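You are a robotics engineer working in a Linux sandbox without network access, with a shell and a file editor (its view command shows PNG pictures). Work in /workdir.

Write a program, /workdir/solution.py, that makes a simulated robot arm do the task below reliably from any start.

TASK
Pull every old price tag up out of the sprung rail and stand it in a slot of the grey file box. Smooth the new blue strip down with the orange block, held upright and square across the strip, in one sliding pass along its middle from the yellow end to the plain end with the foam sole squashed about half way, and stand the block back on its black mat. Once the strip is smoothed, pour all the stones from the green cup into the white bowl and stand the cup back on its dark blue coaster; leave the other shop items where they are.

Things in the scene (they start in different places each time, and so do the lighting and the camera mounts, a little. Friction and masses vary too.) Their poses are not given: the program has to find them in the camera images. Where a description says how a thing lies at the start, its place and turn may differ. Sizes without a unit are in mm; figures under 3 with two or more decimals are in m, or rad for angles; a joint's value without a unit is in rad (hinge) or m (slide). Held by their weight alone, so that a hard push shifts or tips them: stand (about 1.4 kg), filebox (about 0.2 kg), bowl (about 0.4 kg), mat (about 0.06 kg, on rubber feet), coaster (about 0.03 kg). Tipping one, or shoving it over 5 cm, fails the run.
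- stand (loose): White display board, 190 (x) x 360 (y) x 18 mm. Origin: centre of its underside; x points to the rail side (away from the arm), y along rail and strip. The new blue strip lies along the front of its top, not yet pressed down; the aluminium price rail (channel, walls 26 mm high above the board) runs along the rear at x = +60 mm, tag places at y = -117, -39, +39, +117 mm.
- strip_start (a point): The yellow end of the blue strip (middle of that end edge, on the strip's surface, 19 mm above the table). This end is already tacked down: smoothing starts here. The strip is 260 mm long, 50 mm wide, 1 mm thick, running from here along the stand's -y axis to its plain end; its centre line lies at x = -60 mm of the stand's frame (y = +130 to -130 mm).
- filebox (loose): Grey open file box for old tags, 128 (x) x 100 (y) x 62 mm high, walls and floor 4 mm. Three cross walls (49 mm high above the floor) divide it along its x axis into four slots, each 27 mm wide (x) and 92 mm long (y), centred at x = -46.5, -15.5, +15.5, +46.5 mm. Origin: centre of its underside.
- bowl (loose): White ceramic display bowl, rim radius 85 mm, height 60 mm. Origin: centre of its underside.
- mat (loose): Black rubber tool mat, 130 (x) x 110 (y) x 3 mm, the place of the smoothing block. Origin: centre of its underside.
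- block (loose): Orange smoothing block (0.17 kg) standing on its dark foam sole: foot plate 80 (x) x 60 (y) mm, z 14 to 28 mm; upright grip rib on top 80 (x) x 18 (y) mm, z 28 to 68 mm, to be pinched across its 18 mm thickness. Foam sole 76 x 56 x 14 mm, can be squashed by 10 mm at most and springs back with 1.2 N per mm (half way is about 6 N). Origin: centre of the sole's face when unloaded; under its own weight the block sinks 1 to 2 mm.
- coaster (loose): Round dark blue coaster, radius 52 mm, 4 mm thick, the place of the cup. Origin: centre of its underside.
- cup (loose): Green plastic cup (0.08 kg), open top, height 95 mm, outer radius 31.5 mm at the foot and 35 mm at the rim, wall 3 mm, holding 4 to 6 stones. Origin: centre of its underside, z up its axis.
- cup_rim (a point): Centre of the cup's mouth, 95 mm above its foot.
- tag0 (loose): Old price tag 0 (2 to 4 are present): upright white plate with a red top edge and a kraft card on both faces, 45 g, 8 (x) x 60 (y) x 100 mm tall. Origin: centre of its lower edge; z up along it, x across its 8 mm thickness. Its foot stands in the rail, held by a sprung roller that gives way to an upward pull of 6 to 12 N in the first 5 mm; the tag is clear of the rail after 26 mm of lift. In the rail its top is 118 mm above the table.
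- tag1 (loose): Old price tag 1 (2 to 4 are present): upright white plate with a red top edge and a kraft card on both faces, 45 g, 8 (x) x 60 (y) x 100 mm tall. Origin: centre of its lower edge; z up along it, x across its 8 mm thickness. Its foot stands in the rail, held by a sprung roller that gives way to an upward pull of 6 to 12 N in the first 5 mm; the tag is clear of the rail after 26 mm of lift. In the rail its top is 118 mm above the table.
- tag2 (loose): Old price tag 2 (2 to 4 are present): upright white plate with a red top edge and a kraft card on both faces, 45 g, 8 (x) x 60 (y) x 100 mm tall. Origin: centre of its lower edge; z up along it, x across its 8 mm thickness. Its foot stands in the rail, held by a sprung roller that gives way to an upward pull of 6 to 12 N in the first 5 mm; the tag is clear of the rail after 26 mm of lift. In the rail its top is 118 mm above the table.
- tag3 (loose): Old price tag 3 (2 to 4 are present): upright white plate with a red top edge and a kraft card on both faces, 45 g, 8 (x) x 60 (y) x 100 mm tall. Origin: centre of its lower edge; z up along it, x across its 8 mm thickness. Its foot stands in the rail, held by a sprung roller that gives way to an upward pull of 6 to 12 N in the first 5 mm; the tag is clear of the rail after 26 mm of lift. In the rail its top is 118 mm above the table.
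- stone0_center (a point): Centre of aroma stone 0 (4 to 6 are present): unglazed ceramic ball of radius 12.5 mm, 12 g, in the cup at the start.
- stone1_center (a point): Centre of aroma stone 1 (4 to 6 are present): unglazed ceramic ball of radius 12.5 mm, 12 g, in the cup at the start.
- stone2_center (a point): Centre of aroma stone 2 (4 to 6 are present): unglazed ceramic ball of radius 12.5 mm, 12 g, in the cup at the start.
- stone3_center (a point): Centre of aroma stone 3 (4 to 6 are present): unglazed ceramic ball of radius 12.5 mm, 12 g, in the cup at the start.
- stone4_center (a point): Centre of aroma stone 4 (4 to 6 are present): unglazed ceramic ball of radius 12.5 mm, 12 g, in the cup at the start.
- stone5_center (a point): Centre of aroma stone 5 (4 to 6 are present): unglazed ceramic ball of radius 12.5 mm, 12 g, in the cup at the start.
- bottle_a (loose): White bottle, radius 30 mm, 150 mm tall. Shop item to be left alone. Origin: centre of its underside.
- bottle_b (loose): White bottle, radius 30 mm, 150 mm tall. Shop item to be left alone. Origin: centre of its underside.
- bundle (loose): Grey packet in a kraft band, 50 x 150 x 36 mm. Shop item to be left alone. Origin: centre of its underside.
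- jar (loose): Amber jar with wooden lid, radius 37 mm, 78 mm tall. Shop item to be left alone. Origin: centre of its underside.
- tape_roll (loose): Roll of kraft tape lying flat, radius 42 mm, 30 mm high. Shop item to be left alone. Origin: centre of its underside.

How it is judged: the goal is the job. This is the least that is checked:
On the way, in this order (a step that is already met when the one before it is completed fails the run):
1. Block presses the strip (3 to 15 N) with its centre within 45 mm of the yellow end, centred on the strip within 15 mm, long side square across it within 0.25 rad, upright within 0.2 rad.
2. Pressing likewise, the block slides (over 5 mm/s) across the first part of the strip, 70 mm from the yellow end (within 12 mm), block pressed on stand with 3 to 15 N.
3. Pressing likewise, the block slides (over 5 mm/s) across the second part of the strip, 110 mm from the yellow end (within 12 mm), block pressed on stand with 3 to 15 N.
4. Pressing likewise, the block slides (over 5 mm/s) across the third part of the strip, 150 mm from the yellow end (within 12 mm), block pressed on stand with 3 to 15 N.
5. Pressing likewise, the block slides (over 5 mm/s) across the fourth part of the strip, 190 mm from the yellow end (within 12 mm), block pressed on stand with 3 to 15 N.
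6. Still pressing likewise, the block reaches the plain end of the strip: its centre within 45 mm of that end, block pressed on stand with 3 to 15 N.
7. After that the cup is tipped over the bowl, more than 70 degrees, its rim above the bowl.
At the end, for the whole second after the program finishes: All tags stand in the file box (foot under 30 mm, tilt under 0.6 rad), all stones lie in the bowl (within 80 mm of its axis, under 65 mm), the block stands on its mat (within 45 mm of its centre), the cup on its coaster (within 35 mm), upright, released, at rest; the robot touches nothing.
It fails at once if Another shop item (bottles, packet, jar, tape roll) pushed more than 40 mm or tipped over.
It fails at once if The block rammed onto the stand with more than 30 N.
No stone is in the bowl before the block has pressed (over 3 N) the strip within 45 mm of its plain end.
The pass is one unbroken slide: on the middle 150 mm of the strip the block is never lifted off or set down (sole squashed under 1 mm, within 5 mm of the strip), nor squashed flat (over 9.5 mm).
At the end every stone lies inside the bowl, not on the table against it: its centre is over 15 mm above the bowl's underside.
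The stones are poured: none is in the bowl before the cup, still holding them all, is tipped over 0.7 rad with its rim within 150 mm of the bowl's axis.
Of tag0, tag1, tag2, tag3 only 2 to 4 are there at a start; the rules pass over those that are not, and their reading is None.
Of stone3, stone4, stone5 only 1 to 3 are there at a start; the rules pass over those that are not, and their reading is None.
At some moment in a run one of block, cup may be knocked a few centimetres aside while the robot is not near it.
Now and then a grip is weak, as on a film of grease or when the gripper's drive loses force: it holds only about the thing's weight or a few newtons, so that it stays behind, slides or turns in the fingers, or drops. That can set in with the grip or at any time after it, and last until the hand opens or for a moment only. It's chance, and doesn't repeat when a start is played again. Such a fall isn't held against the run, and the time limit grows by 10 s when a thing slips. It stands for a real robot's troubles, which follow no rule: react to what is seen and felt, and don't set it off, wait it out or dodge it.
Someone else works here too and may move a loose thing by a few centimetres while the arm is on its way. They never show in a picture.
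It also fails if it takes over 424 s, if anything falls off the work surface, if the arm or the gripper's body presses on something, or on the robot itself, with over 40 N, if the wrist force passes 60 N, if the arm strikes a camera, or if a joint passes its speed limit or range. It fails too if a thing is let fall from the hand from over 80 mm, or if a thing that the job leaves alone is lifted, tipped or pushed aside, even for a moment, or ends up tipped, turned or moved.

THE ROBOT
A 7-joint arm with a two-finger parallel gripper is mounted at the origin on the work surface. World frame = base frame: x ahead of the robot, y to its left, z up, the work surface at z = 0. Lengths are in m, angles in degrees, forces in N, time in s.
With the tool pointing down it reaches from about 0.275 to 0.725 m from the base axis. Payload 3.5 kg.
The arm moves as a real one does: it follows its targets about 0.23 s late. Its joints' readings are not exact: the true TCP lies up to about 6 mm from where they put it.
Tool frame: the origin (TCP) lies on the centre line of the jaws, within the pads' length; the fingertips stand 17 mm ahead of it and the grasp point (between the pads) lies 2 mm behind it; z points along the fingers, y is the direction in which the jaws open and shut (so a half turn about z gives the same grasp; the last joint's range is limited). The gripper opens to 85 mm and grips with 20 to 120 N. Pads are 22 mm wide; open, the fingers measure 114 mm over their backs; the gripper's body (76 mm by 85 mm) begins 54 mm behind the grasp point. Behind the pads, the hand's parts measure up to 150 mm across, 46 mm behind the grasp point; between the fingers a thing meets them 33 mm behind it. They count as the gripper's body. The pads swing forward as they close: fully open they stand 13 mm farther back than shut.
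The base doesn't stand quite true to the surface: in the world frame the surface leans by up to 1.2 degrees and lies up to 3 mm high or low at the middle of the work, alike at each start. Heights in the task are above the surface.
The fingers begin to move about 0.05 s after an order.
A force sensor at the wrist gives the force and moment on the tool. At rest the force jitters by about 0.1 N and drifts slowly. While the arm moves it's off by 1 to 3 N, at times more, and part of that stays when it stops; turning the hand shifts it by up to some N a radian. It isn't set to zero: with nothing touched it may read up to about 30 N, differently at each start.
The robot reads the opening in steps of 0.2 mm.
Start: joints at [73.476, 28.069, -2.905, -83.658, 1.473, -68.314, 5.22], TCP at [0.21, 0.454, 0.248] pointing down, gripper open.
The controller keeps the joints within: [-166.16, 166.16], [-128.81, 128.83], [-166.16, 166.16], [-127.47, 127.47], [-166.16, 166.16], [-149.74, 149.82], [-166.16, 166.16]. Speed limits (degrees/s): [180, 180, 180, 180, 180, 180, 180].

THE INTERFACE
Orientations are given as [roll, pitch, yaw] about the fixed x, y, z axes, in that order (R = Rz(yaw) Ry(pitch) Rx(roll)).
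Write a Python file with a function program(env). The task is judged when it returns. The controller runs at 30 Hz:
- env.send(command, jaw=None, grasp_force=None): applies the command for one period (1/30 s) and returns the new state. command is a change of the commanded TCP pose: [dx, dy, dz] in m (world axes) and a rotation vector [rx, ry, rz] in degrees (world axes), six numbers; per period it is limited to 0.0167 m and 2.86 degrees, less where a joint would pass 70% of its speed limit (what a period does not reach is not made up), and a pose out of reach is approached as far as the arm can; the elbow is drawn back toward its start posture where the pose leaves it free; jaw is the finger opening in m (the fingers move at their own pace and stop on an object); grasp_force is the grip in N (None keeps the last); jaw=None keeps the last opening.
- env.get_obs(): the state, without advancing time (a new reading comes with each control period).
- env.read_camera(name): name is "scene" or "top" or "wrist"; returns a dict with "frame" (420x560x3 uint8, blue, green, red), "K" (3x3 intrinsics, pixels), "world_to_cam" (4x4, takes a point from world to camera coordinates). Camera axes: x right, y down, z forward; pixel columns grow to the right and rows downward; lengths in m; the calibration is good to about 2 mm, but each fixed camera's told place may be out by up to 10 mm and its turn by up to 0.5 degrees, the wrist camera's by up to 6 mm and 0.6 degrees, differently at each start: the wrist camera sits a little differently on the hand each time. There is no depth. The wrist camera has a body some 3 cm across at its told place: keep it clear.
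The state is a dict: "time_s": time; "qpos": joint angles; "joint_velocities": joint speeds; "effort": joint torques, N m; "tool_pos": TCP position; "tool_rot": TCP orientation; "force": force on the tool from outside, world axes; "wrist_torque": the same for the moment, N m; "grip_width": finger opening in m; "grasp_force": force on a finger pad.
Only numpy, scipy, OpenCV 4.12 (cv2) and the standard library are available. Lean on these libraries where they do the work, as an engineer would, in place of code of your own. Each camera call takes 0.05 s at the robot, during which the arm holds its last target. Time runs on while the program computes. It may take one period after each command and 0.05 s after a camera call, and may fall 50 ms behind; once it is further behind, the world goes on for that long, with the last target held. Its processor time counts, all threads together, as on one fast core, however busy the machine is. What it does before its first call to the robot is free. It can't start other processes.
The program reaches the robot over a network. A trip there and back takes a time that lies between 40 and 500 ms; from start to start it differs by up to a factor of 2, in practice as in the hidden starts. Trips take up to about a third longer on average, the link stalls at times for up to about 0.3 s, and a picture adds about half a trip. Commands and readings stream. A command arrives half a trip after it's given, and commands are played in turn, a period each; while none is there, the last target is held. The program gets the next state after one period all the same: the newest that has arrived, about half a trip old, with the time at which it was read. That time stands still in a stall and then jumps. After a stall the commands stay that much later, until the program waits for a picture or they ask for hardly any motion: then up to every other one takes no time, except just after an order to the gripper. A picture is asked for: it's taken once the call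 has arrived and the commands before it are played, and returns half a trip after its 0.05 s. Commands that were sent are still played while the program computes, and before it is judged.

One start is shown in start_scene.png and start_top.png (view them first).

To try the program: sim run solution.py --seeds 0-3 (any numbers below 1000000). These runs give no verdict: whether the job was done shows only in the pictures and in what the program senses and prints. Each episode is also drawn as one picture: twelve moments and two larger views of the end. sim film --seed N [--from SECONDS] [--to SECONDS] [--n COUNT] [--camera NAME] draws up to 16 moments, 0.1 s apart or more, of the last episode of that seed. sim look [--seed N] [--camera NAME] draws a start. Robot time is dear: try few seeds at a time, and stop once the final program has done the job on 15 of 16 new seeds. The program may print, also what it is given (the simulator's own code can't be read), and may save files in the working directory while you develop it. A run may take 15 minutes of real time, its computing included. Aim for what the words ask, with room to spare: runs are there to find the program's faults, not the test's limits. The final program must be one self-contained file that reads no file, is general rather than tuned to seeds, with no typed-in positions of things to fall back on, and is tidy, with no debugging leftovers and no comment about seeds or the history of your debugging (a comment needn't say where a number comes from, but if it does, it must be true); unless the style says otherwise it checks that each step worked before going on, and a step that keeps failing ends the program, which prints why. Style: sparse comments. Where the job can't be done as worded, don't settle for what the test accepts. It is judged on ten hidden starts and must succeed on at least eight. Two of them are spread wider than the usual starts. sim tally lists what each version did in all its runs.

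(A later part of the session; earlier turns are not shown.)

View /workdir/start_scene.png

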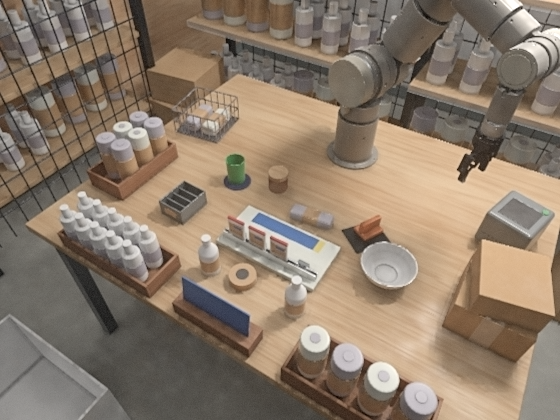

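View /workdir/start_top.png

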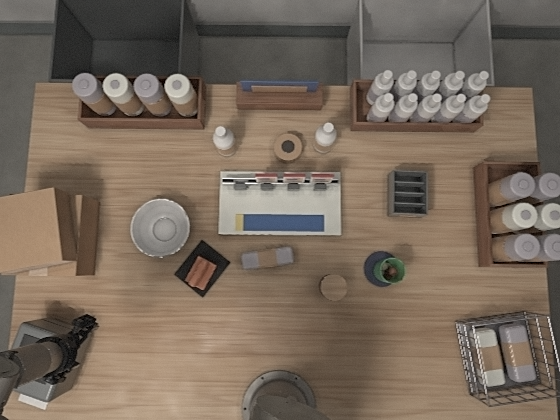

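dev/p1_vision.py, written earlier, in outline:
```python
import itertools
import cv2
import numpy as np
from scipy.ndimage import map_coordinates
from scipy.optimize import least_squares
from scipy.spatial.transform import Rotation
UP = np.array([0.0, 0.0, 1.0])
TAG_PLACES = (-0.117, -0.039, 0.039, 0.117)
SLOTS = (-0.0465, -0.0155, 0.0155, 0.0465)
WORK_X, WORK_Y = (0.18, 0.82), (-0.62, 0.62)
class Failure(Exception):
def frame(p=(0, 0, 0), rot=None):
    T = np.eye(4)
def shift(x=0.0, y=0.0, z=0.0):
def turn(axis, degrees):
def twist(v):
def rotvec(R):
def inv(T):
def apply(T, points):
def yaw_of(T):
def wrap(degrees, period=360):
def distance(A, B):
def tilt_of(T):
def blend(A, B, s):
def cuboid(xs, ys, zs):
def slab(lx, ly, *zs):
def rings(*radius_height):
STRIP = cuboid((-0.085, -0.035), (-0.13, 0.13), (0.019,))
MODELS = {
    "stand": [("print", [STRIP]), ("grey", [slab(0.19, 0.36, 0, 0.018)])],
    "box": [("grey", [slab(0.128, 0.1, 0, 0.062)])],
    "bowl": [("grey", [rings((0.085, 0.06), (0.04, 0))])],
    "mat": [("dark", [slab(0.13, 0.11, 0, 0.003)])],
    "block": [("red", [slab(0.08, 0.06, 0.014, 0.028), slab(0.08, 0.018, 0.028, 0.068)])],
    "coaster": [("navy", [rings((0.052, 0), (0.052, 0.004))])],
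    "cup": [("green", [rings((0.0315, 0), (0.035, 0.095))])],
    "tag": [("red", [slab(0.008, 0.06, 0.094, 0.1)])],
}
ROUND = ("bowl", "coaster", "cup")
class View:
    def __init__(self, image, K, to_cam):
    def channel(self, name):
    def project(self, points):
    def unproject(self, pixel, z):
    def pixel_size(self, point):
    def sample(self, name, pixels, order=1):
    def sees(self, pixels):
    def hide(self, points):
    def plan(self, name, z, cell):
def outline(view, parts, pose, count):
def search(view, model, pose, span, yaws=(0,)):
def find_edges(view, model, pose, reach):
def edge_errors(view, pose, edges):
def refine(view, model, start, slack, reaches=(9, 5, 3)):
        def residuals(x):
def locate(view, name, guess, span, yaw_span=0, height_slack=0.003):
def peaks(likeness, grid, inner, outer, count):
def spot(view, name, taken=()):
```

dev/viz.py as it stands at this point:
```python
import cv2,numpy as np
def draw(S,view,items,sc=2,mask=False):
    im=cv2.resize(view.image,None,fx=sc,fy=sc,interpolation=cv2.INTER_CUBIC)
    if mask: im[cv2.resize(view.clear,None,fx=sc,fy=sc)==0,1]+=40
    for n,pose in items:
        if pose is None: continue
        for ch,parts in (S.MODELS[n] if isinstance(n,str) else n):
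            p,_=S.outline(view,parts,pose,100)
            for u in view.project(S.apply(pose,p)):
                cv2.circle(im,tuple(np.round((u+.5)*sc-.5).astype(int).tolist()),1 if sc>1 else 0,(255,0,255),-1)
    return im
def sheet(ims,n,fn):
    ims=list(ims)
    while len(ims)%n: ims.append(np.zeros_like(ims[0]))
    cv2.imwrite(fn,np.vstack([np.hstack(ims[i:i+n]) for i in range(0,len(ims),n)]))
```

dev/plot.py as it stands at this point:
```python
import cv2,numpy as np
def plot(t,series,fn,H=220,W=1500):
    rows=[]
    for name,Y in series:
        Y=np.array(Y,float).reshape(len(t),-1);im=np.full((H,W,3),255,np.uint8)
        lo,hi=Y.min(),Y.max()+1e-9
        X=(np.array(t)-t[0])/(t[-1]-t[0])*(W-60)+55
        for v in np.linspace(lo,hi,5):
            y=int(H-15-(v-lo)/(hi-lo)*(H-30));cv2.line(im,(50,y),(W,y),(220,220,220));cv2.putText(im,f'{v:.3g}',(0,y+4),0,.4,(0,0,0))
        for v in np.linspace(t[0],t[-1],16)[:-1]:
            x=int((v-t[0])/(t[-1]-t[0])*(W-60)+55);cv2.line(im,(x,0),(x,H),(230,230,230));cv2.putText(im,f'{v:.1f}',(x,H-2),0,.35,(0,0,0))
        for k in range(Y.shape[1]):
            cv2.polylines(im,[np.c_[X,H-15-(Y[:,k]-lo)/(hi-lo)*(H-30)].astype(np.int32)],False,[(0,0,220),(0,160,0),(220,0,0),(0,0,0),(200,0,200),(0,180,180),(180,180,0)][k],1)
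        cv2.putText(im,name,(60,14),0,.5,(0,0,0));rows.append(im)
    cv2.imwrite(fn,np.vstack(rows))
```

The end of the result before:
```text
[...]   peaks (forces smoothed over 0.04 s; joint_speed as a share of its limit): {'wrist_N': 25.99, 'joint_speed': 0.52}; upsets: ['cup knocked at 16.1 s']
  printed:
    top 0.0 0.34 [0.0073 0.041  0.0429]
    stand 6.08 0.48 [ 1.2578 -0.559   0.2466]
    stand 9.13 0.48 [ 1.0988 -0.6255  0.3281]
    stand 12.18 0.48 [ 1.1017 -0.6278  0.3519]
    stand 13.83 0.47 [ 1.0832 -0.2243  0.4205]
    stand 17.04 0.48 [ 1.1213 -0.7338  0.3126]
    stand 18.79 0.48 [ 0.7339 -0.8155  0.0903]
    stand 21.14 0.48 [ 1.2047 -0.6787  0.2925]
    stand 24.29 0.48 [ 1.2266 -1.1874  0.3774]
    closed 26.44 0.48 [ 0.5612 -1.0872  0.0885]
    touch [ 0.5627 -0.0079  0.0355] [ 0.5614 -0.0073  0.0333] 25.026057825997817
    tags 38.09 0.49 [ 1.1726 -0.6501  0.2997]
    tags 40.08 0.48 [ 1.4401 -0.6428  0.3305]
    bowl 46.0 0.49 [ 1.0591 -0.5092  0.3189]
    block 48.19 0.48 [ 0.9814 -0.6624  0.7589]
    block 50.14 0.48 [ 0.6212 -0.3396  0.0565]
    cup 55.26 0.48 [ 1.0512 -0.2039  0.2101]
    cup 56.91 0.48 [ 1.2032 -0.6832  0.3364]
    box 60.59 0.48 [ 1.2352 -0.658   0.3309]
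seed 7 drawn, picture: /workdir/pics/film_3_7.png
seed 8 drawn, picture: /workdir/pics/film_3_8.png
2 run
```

```bash
cd /workdir; ls dev/*.pkl; cat > dev/t3.py <<'E'
import pickle,time,sys,glob
import p1_vision as S
from p1_vision import *
from viz import *
from plot import plot
np.set_printoptions(precision=2,suppress=True,linewidth=170)
pose=lambda o:frame(o['tool_pos'],Rotation.from_euler('xyz',o['tool_rot'],degrees=True).as_matrix())
for fi,fn in enumerate(sorted(glob.glob('dev/probe2_*.pkl'))):
    log,pics,r=pickle.load(open(fn,'rb'));ims=[];sv=[]
    print(pics[1][1]['K'].ravel(),(inv(pose(pics[1][2]))@inv(pics[1][1]['world_to_cam']))[:3,3]*1000)
    for lab,c,o in pics[1:]:
        v=View(c['frame'],c['K'],c['world_to_cam']);T=pose(o);w=o['grip_width']/2
        for s in(-1,1): v.hide(apply(T,np.vstack([cuboid((-.016,.016),(s*(w-.004),s*(w+.018)),(.02,)),cuboid((-.024,.024),(s*(w-.01),s*(w+.04)),(-.04,))])))
        n={'closed':'stand','tags':'stand'}.get(lab,lab)
        t=time.time();p,q=locate(v,n,r[n],.05,12)
        if n=='stand': p,q=refine(v,MODELS[n],p,[.01,.01,.01,.03,.03,.03],(4,3))
        print(lab,round(q,2),p[:3,3]*1000,np.degrees(rotvec(p)),round(time.time()-t,2))
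        if lab=='stand': sv.append((v,find_edges(v,MODELS[n][:1],p,3),find_edges(v,MODELS[n][1:],p,3),T,o['qpos'],p))
        ims.append(draw(S,v,[(n,p)],1,True))
    sheet(ims,4,f'm{fi}.png')
    pickle.dump(sv,open(f'dev/sv{fi}.pk','wb'))
    t=np.array([o['time_s'] for o in log]);k=(t>27)&(t<36);g=lambda n:np.array([o[n] for o in log])[k]
    plot(t[k],[('Fz',g('force')[:,2]),('z',np.c_[g('tool_pos')[:,2],g('cmd')[:,2,3]].clip(0,.055))],'m2.png')
E
python3 dev/t3.py
```

View /workdir/m0.png

View /workdir/m1.png

View /workdir/m2.png

```text
dev/probe.pkl
dev/probe2_593.pkl
dev/probe2_608.pkl
[440.31   0.   283.59   0.   440.31 210.19   0.     0.     1.  ] [  75.92  -13.48 -125.73]
stand 0.91 [598.31  99.24   1.96] [ 0.31  0.03 -4.75] 0.04
stand 0.98 [598.38 102.43   2.59] [ 0.56  0.37 -4.63] 0.04
stand 0.99 [600.99 104.     1.5 ] [ 0.87  0.14 -4.64] 0.04
stand 0.92 [601.41 102.57   0.61] [ 0.99  0.58 -4.71] 0.04
stand 1.0 [597.02 103.34   0.51] [ 0.49  0.33 -4.72] 0.04
stand 0.79 [597.61 103.53   2.48] [-0.22  0.49 -4.72] 0.04
stand 1.0 [598.64 102.67   2.42] [ 0.54  0.33 -4.63] 0.04
stand 1.0 [597.75 101.18   1.09] [ 0.41  0.33 -4.7 ] 0.04
closed 1.0 [597.71 100.86   1.63] [ 0.19  0.12 -4.53] 0.04
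tags 0.95 [595.7   72.51   2.47] [ 0.44 -0.44 -4.65] 0.04
tags 1.0 [597.91  99.11   2.75] [ 0.63 -0.21 -4.67] 0.04
bowl 0.96 [ 651.7  -290.23   -2.95] [ 0.  0. -0.] 0.01
block 0.59 [ 485.33 -261.77    5.2 ] [ 0.   -0.   13.67] 0.02
block 0.86 [ 484.86 -260.23    6.45] [ 0.   -0.   13.78] 0.02
cup 0.82 [343.26 379.8    9.68] [ 0. -0. -0.] 0.01
cup 0.84 [343.42 379.67  10.27] [ 0. -0.  0.] 0.01
box 0.53 [563.94 442.25   1.18] [ 0.   -0.   10.74] 0.02
[440.31   0.   283.59   0.   440.31 210.19   0.     0.     1.  ] [  75.98  -13.33 -125.67]
stand 0.95 [610.67 153.4    3.95] [ 0.61 -0.44  4.31] 0.04
stand 0.98 [609.58 155.9    3.69] [0.31 0.05 4.53] 0.04
stand 0.94 [611.67 158.38   2.17] [ 0.62 -0.17  4.4 ] 0.04
stand 0.93 [611.98 156.16   3.66] [0.54 0.04 4.44] 0.04
stand 0.99 [608.73 156.83   1.93] [ 0.48 -0.14  4.46] 0.04
stand 0.86 [608.8  156.44   3.28] [ 0.54 -0.11  4.27] 0.04
stand 0.99 [607.89 156.61   3.21] [0.19 0.38 4.44] 0.04
stand 1.0 [609.73 154.97   2.57] [ 0.41 -0.11  4.39] 0.04
closed 1.0 [609.71 154.91   2.1 ] [ 0.18 -0.02  4.44] 0.04
tags 1.0 [610.05 153.5    2.51] [ 0.77 -0.33  4.31] 0.04
tags 1.0 [609.17 153.67   2.57] [ 0.77 -0.18  4.31] 0.04
bowl 0.99 [ 457.03 -466.1    -4.36] [-0. -0. -0.] 0.01
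block 0.57 [ 422.3  -295.56    4.51] [ 0.    0.   16.77] 0.02
block 0.79 [ 421.7  -296.11    5.74] [-0.   -0.   16.32] 0.02
cup 0.78 [378.9  281.02   3.56] [ 0. -0. -0.] 0.01
cup 0.77 [378.01 281.16   3.63] [ 0. -0.  0.] 0.01
box 0.53 [568.   427.54   1.95] [ 0.   -0.   -5.81] 0.02
```

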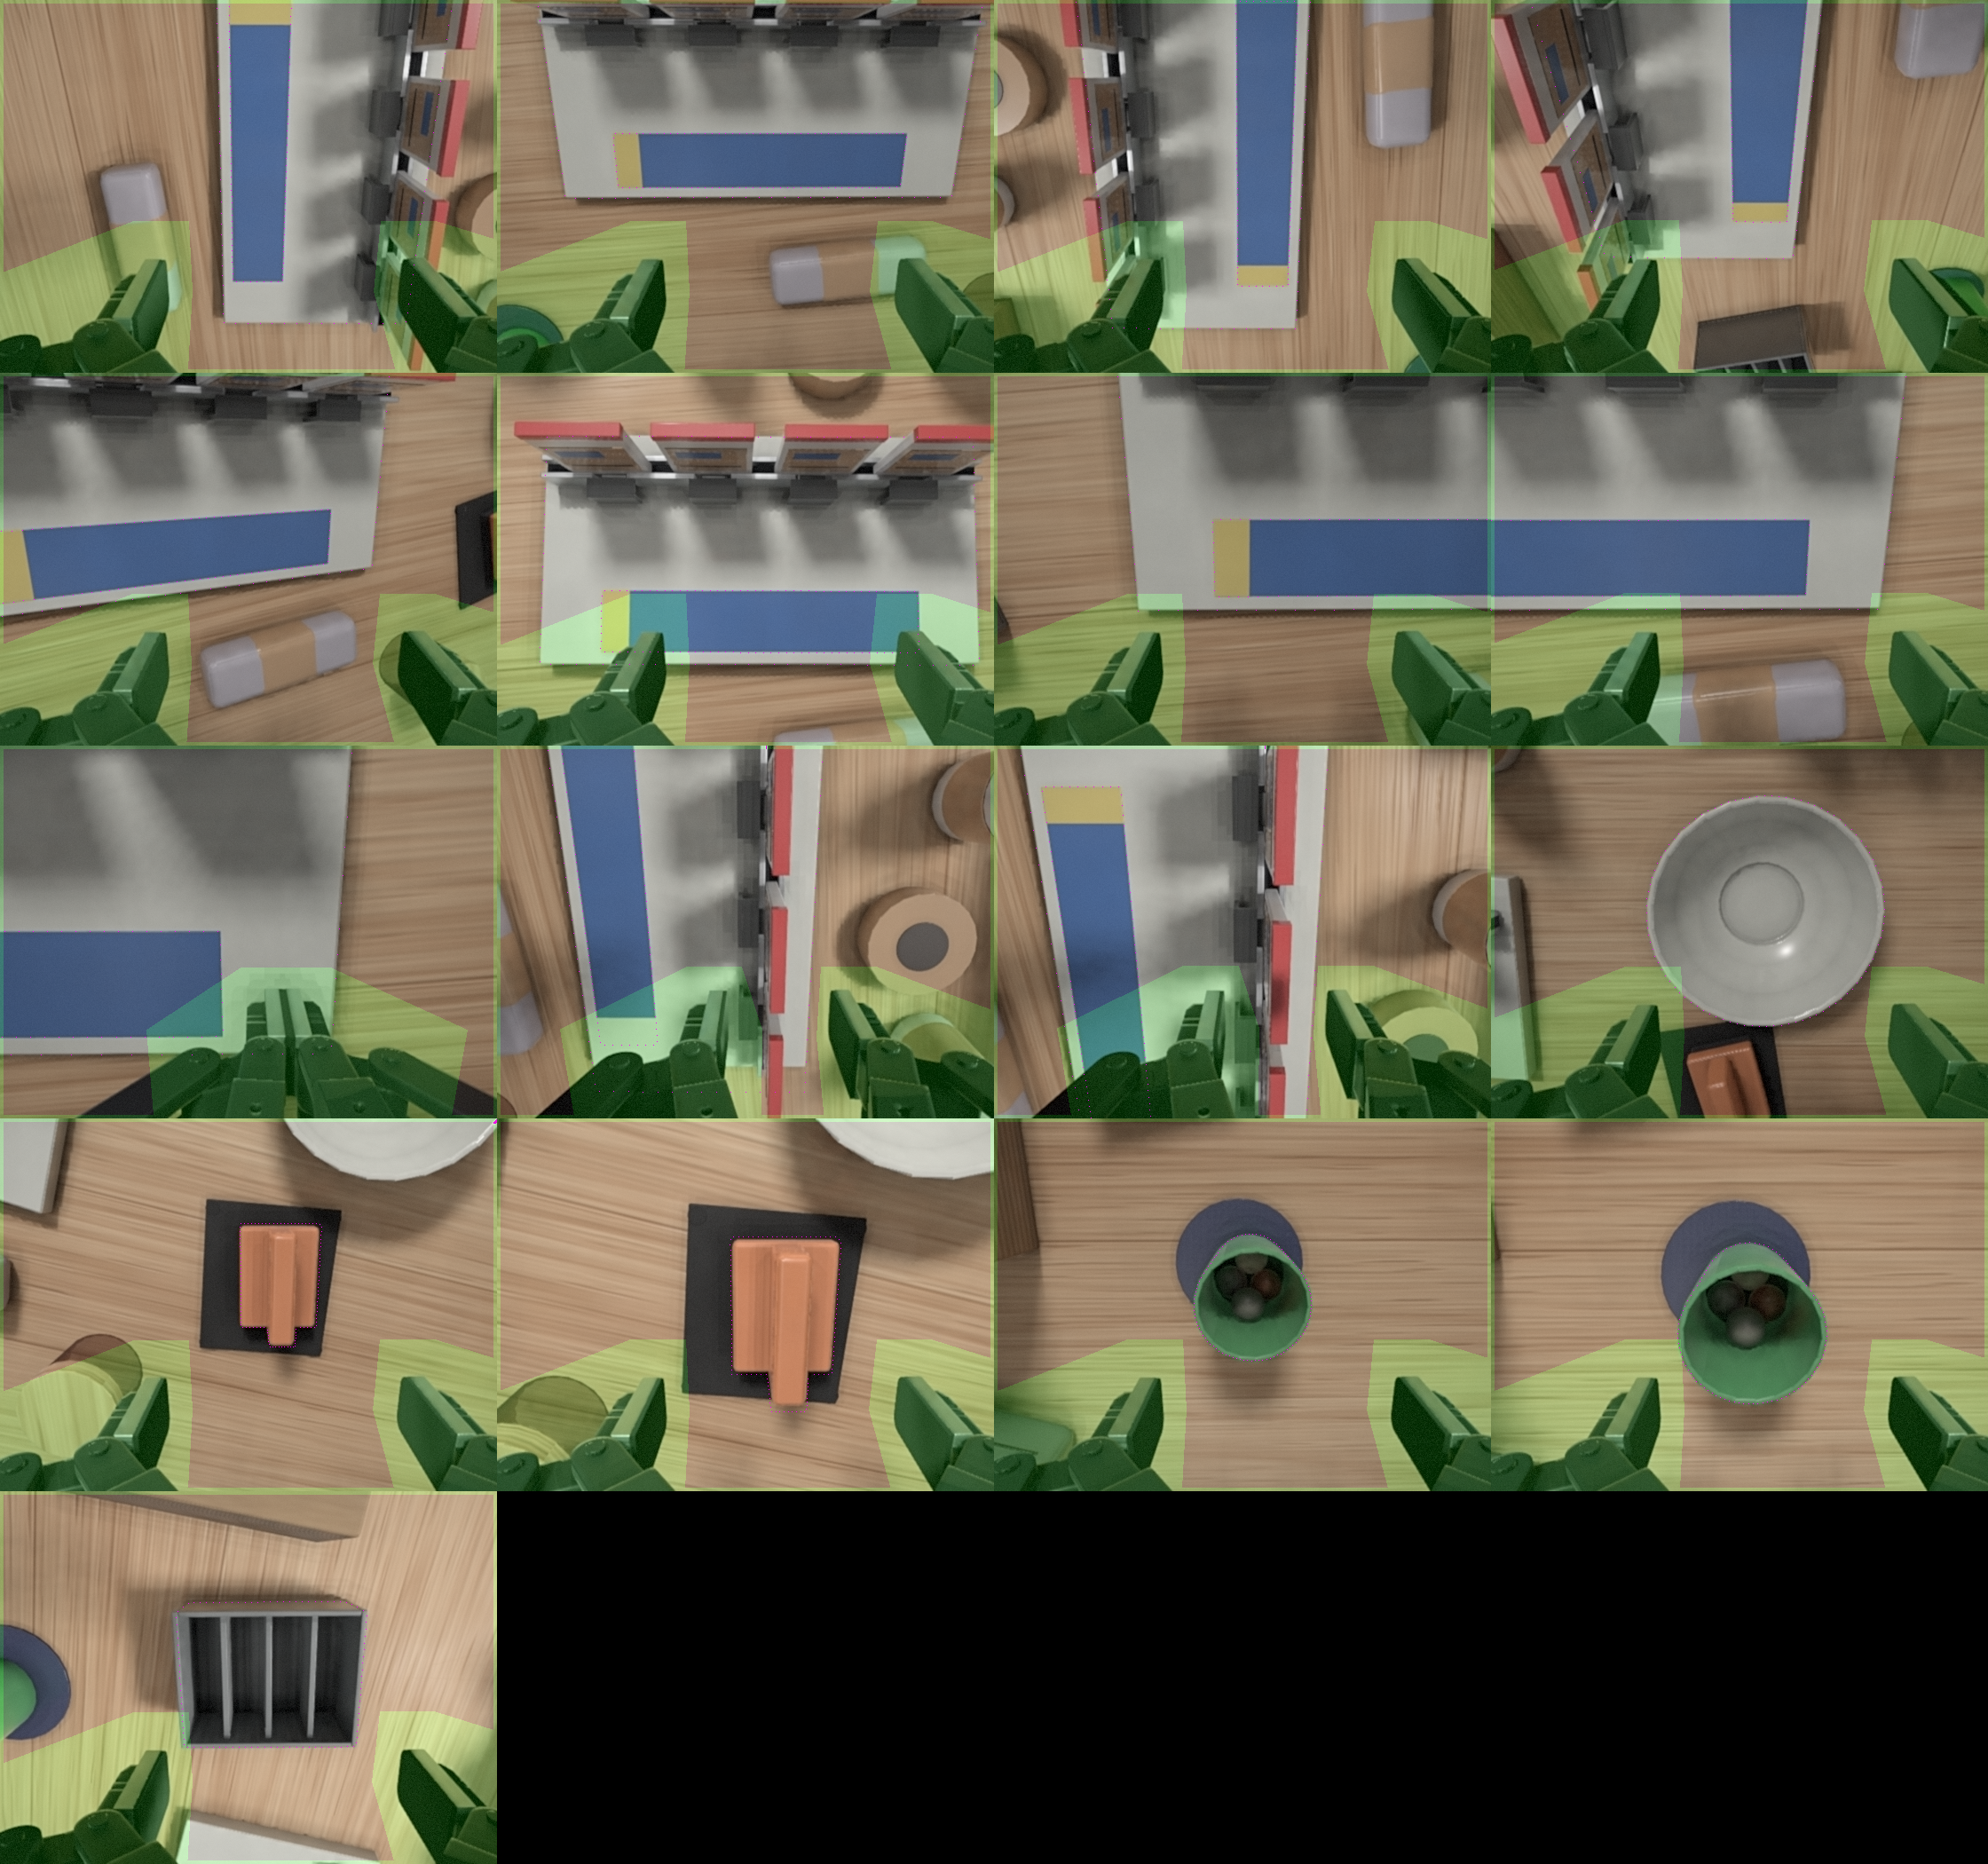

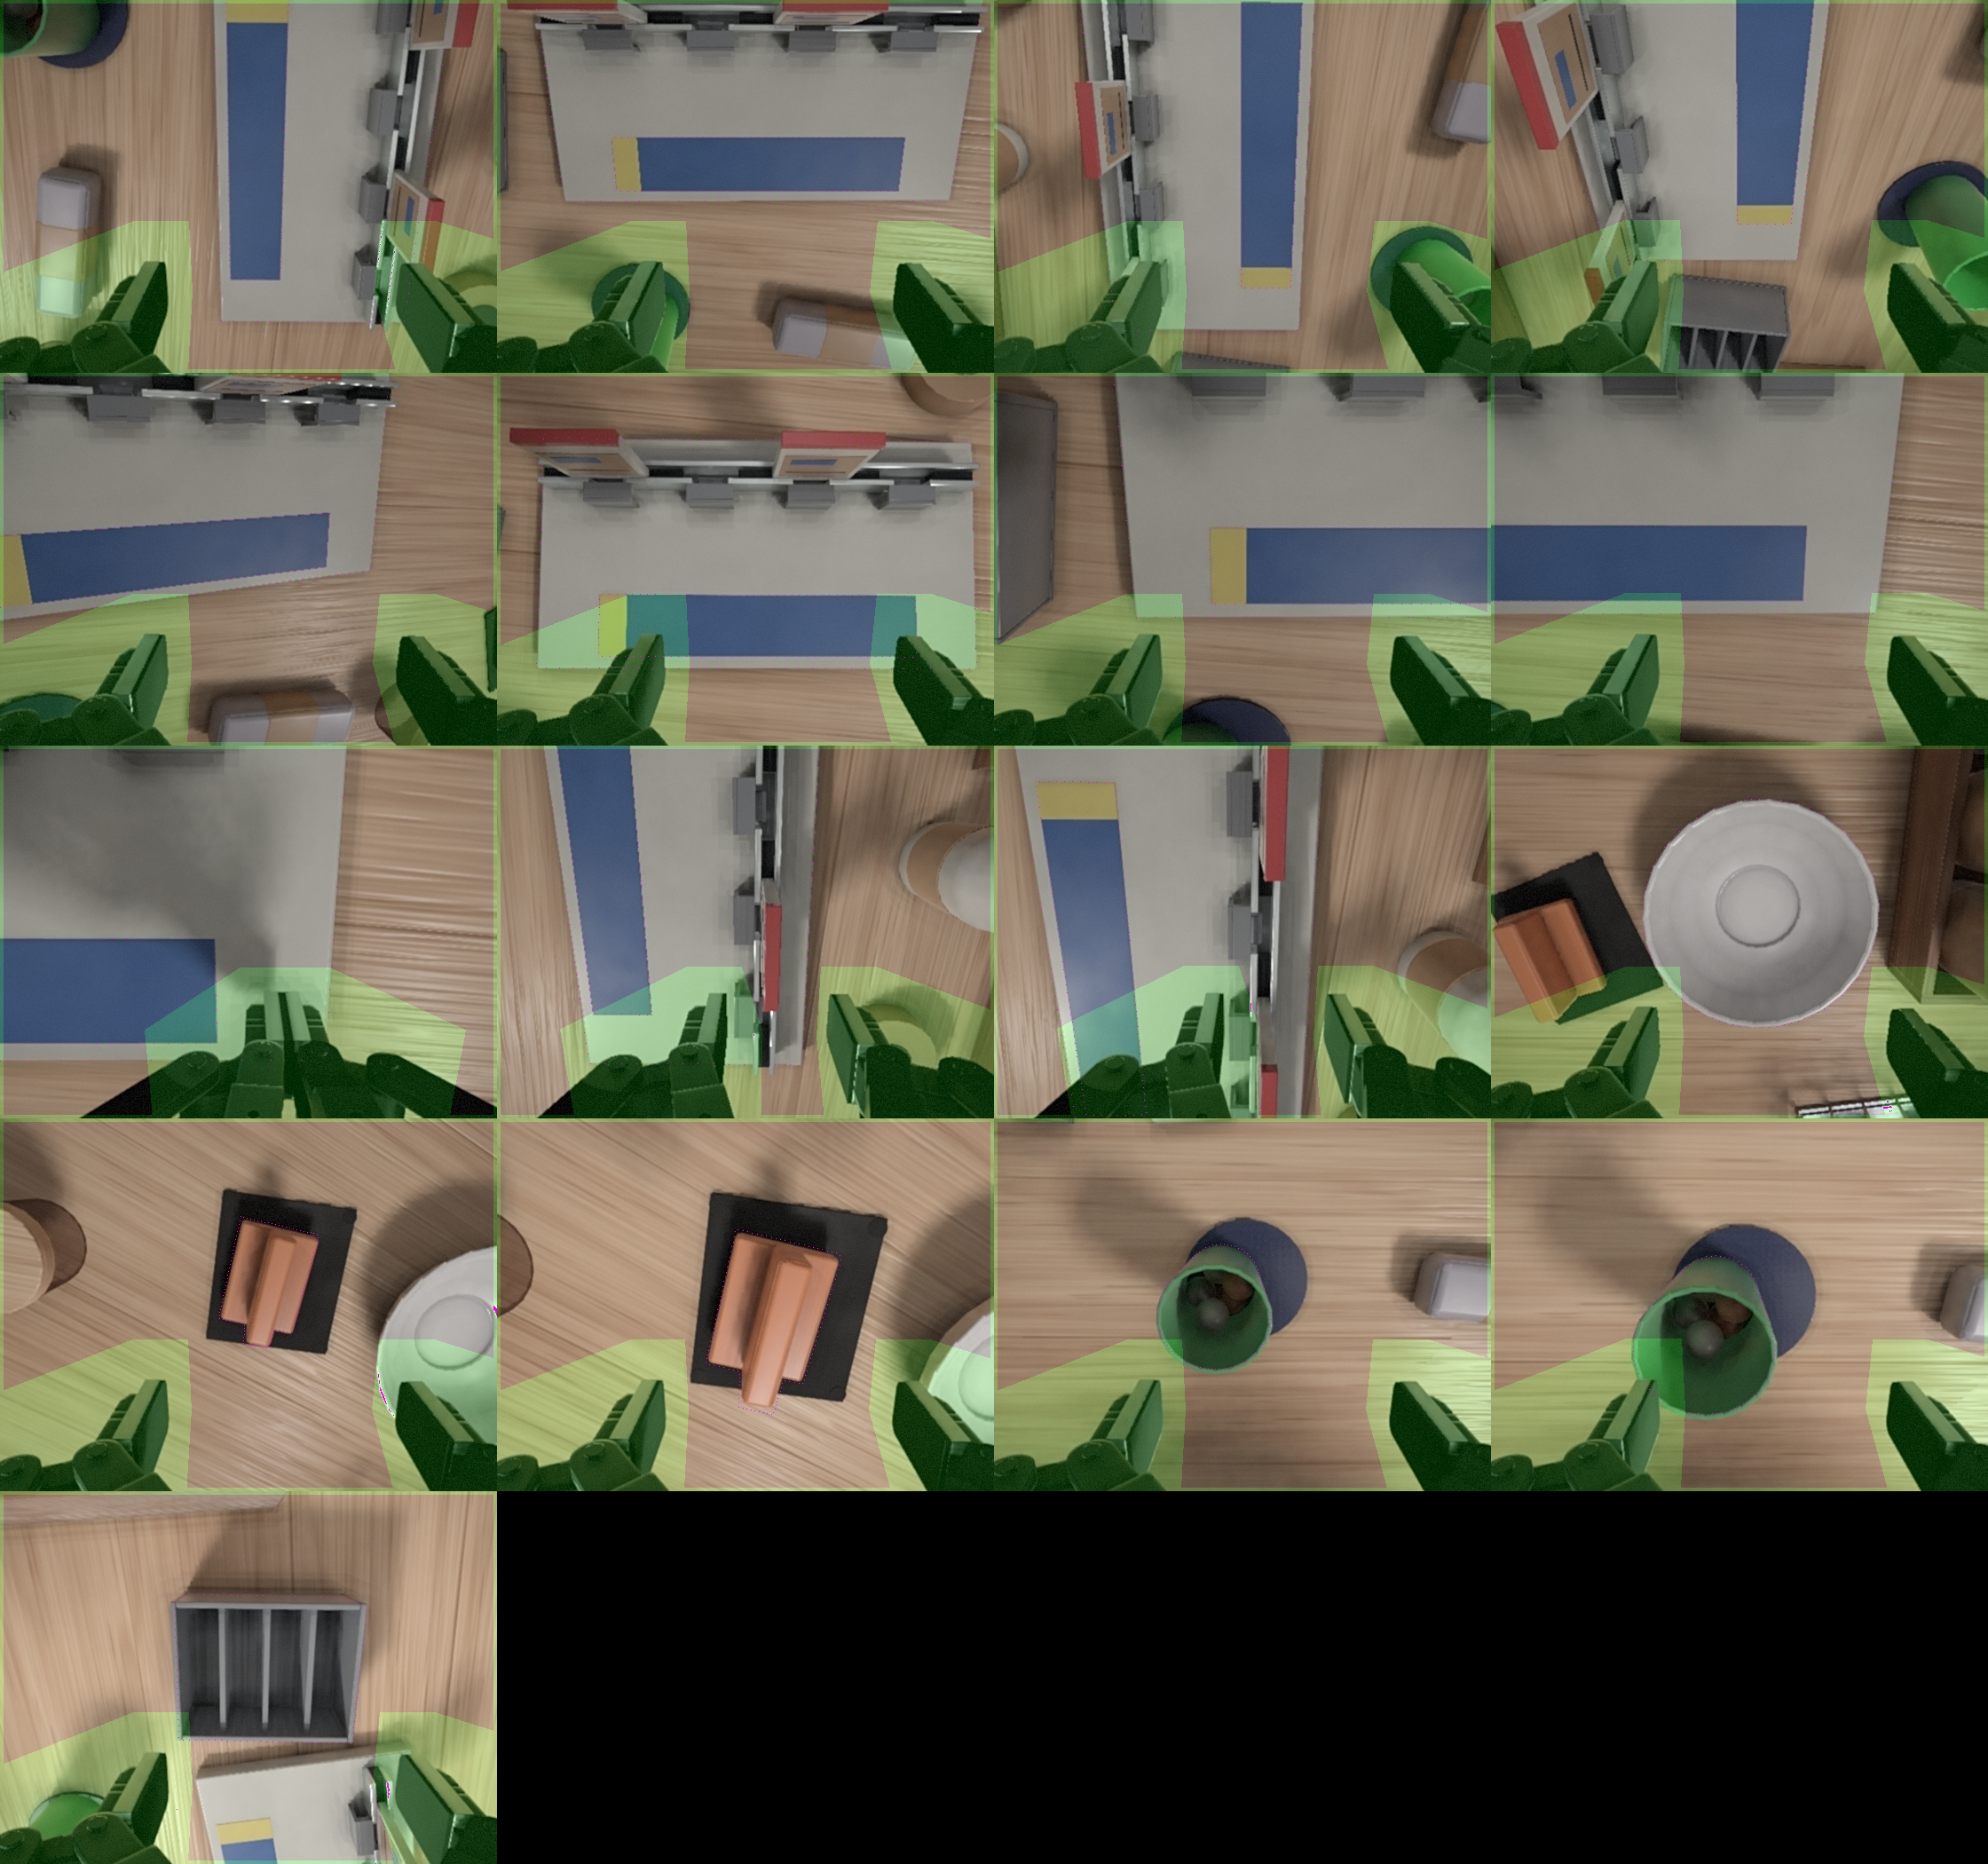

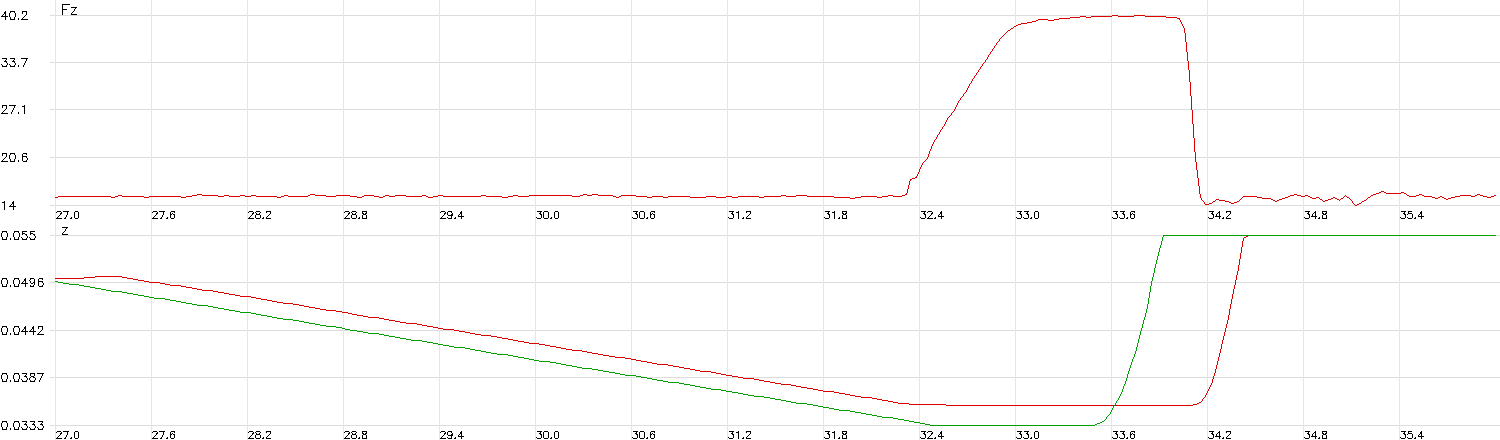

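```bash
cd /workdir; cat > dev/t4.py <<'E'
import pickle,time,sys,glob
import p1_vision as S
from p1_vision import *
np.set_printoptions(precision=2,suppress=True,linewidth=170)
LINKS=[(0,0,.3448),(0,0,0),(0,.1194,.4166),(0,-.0994,0),(0,0,.3312),(0,-.076,0),(0,0,0)]
def fk(q):
    T=np.eye(4)
    for i,(l,a,s) in enumerate(zip(LINKS,'zyzyzyz',(1,1,1,-1,1,-1,1))): T=T@shift(*l)@turn(a,s*q[i])
    return T@shift(z=.3441)@turn('z',180)
for fi in (0,1):
    sv=pickle.load(open(f'dev/sv{fi}.pk','rb'))
    print('fkerr',(fk(sv[0][4])-sv[0][3])[:3,3]*1000)
    for name,idx,sj,sk,both in (('base',range(8),0,0,0),('board',range(8),0,0,1),('K',range(8),0,1,1),('J',range(8),1,0,1),('JK',range(8),1,1,1),('notilt',[0,1,2,6,7],0,0,1),('4',[0,1,2,5],0,0,1),('6',[0,1,2,4,5,7],0,0,1)):
        P0=sv[1][5];sl=np.r_[[.004]*3,[.007]*3,[.02]*3,[.03]*3,[.25*sj]*7,[.01*sk,3*sk,3*sk,.03*sk]]
        def res(x):
            x=x*sl;out=[]
            for i in idx:
                v,e1,e2,T,q,p=sv[i]
                cam=fk(q+x[12:19])@inv(fk(q))@inv(v.to_cam)@twist(x[:6])
                for e,w in ((e1,1),(e2,.4*both)):
                    c=apply(inv(cam)@P0@twist(x[6:12]),e[0]);u=c[:,:2]/c[:,2:];u=u*(1+x[22]*(u**2).sum(1,keepdims=True))
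                    u=u*v.K[0,0]*(1+x[19])+v.K[:2,2]+x[20:22]
                    out.append(w*((u-e[2])*e[1]).sum(1))
            return np.r_[np.concatenate(out),x/np.maximum(sl,1e-9)*1.]
        r=least_squares(lambda x:np.r_[res(x),1e-3*x],np.zeros(23),loss='soft_l1',f_scale=.7);x=r.x*sl
        P=P0@twist(x[6:12])
        v,_,_,T,_,_=sv[0];M=inv(T)@inv(v.to_cam);d=M@twist(x[:6])@inv(M)
        print(name,'med',np.median(np.abs(r.fun[np.abs(r.fun)>1e-2])).round(2),'dTool',d[:3,3]*1000,np.degrees(rotvec(d)),'P',P[:3,3]*1000,np.degrees(rotvec(P)),'J',x[12:19] if sj else '','K',x[19:]*[100,1,1,100] if sk else '','touch',apply(P,[-.06,-.155,.018+.017])[2].round(4))
E
python3 dev/t4.py; python3 - <<'E'
import pickle,cv2,numpy as np,glob
ims=[]
for f in sorted(glob.glob('/workdir/dev/probe2_*.pkl')):
    log,pics,r=pickle.load(open(f,'rb'))
    for lab,c,o in pics:
        if lab in('box',):ims.append(cv2.resize(c['frame'][60:290,160:440],None,fx=3,fy=3,interpolation=cv2.INTER_CUBIC))
    print([ (l,round(o['grip_width'],4)) for l,c,o in pics][8:12])
    t=np.array([o['time_s'] for o in log]);w=np.array([o['grip_width'] for o in log]);i=np.argmax(w<.084);print(w[i-2:i+30].round(3))
cv2.imwrite('/workdir/m.png',np.hstack(ims))
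E
```

View /workdir/m.png

```text
fkerr [ 0.02 -0.   -0.02]
base med 0.36 dTool [1.4  1.69 2.  ] [0.11 0.09 0.29] P [600.01 100.44   1.23] [ 1.03 -0.72 -5.  ] J  K  touch 0.0327
board med 0.35 dTool [1.4  1.55 2.13] [0.07 0.1  0.26] P [599.7  100.56  -0.02] [ 0.91  0.28 -4.96] J  K  touch 0.0329
K med 0.33 dTool [2.43 1.67 1.64] [0.03 0.41 0.25] P [599.62 100.6   -0.36] [ 0.92  0.54 -4.95] J  K [ 0.05  0.36 -2.52  1.99] touch 0.0328
J med 0.23 dTool [0.21 1.63 0.41] [0.14 0.37 0.25] P [594.72 100.38  -2.52] [ 0.67  0.72 -4.88] J [ 0.01  0.33  0.17 -0.03 -0.11 -0.29  0.11] K  touch 0.0315
JK med 0.22 dTool [ 1.29  1.37 -1.91] [0.15 0.48 0.25] P [594.19 100.16  -3.97] [ 0.6   1.11 -4.88] J [ 0.01  0.47  0.15  0.   -0.1  -0.29  0.11] K [ 0.57 -0.4  -1.05  1.57] touch 0.0307
notilt med 0.24 dTool [1.14 1.08 0.06] [-0.03  0.06  0.11] P [599.75 100.76   2.93] [ 0.75 -0.05 -4.83] J  K  touch 0.0359
4 med 0.25 dTool [-0.45  1.51  3.09] [ 0.09  0.49 -0.02] P [599.68 101.09  -0.93] [ 0.82  0.24 -4.66] J  K  touch 0.0322
6 med 0.31 dTool [-0.29 -0.42  2.53] [-0.41  0.51  0.64] P [599.68 100.05  -0.37] [ 0.89 -0.09 -5.39] J  K  touch 0.0322
fkerr [ 0.01 -0.   -0.01]
base med 0.36 dTool [2.73 2.01 1.88] [ 0.31 -0.18 -0.34] P [611.29 155.27   1.47] [0.98 0.04 4.7 ] J  K  touch 0.0338
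board med 0.26 dTool [2.65 1.91 2.09] [ 0.28 -0.18 -0.34] P [611.28 155.18   1.43] [0.94 0.05 4.71] J  K  touch 0.0339
K med 0.26 dTool [3.03 1.62 3.48] [ 0.33  0.11 -0.33] P [611.28 155.23   1.5 ] [0.94 0.05 4.71] J  K [-0.45 -0.59 -2.39  0.79] touch 0.034
J med 0.17 dTool [1.51 2.11 0.91] [ 0.36  0.08 -0.22] P [606.44 153.03  -0.92] [0.66 0.54 4.66] J [ 0.    0.23  0.02 -0.12 -0.08 -0.25 -0.04] K  touch 0.0328
JK med 0.17 dTool [2.06 1.65 0.23] [ 0.42  0.12 -0.2 ] P [606.32 152.76  -1.53] [0.62 0.65 4.65] J [ 0.    0.27 -0.01 -0.13 -0.07 -0.23 -0.04] K [ 0.23 -0.9  -0.63  0.46] touch 0.0324
notilt med 0.19 dTool [ 2.42  1.51 -0.04] [ 0.19 -0.21 -0.47] P [611.22 155.4    4.13] [ 0.8  -0.    4.83] J  K  touch 0.0369
4 med 0.18 dTool [1.03 1.71 2.68] [ 0.25  0.16 -0.34] P [611.24 155.3    0.91] [ 0.91 -0.1   4.71] J  K  touch 0.0333
6 med 0.22 dTool [0.85 0.15 2.48] [-0.15  0.25  0.08] P [611.36 154.69   1.02] [ 0.96 -0.33  4.24] J  K  touch 0.0331
[('stand', 0.0853), ('closed', 0.0), ('tags', 0.04), ('tags', 0.04)]
[0.085 0.085 0.083 0.08  0.076 0.07  0.066 0.061 0.055 0.05  0.045 0.04
 0.036 0.03  0.024 0.02  0.014 0.01  0.003 0.001 0.    0.    0.    0.
 0.    0.    0.    0.    0.    0.    0.    0.   ]
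[('stand', 0.0853), ('closed', 0.0), ('tags', 0.04), ('tags', 0.04)]
[0.085 0.085 0.082 0.078 0.073 0.069 0.064 0.059 0.054 0.049 0.044 0.039
 0.034 0.028 0.023 0.018 0.012 0.007 0.002 0.    0.    0.    0.    0.
 0.    0.    0.    0.    0.    0.    0.    0.   ]
```

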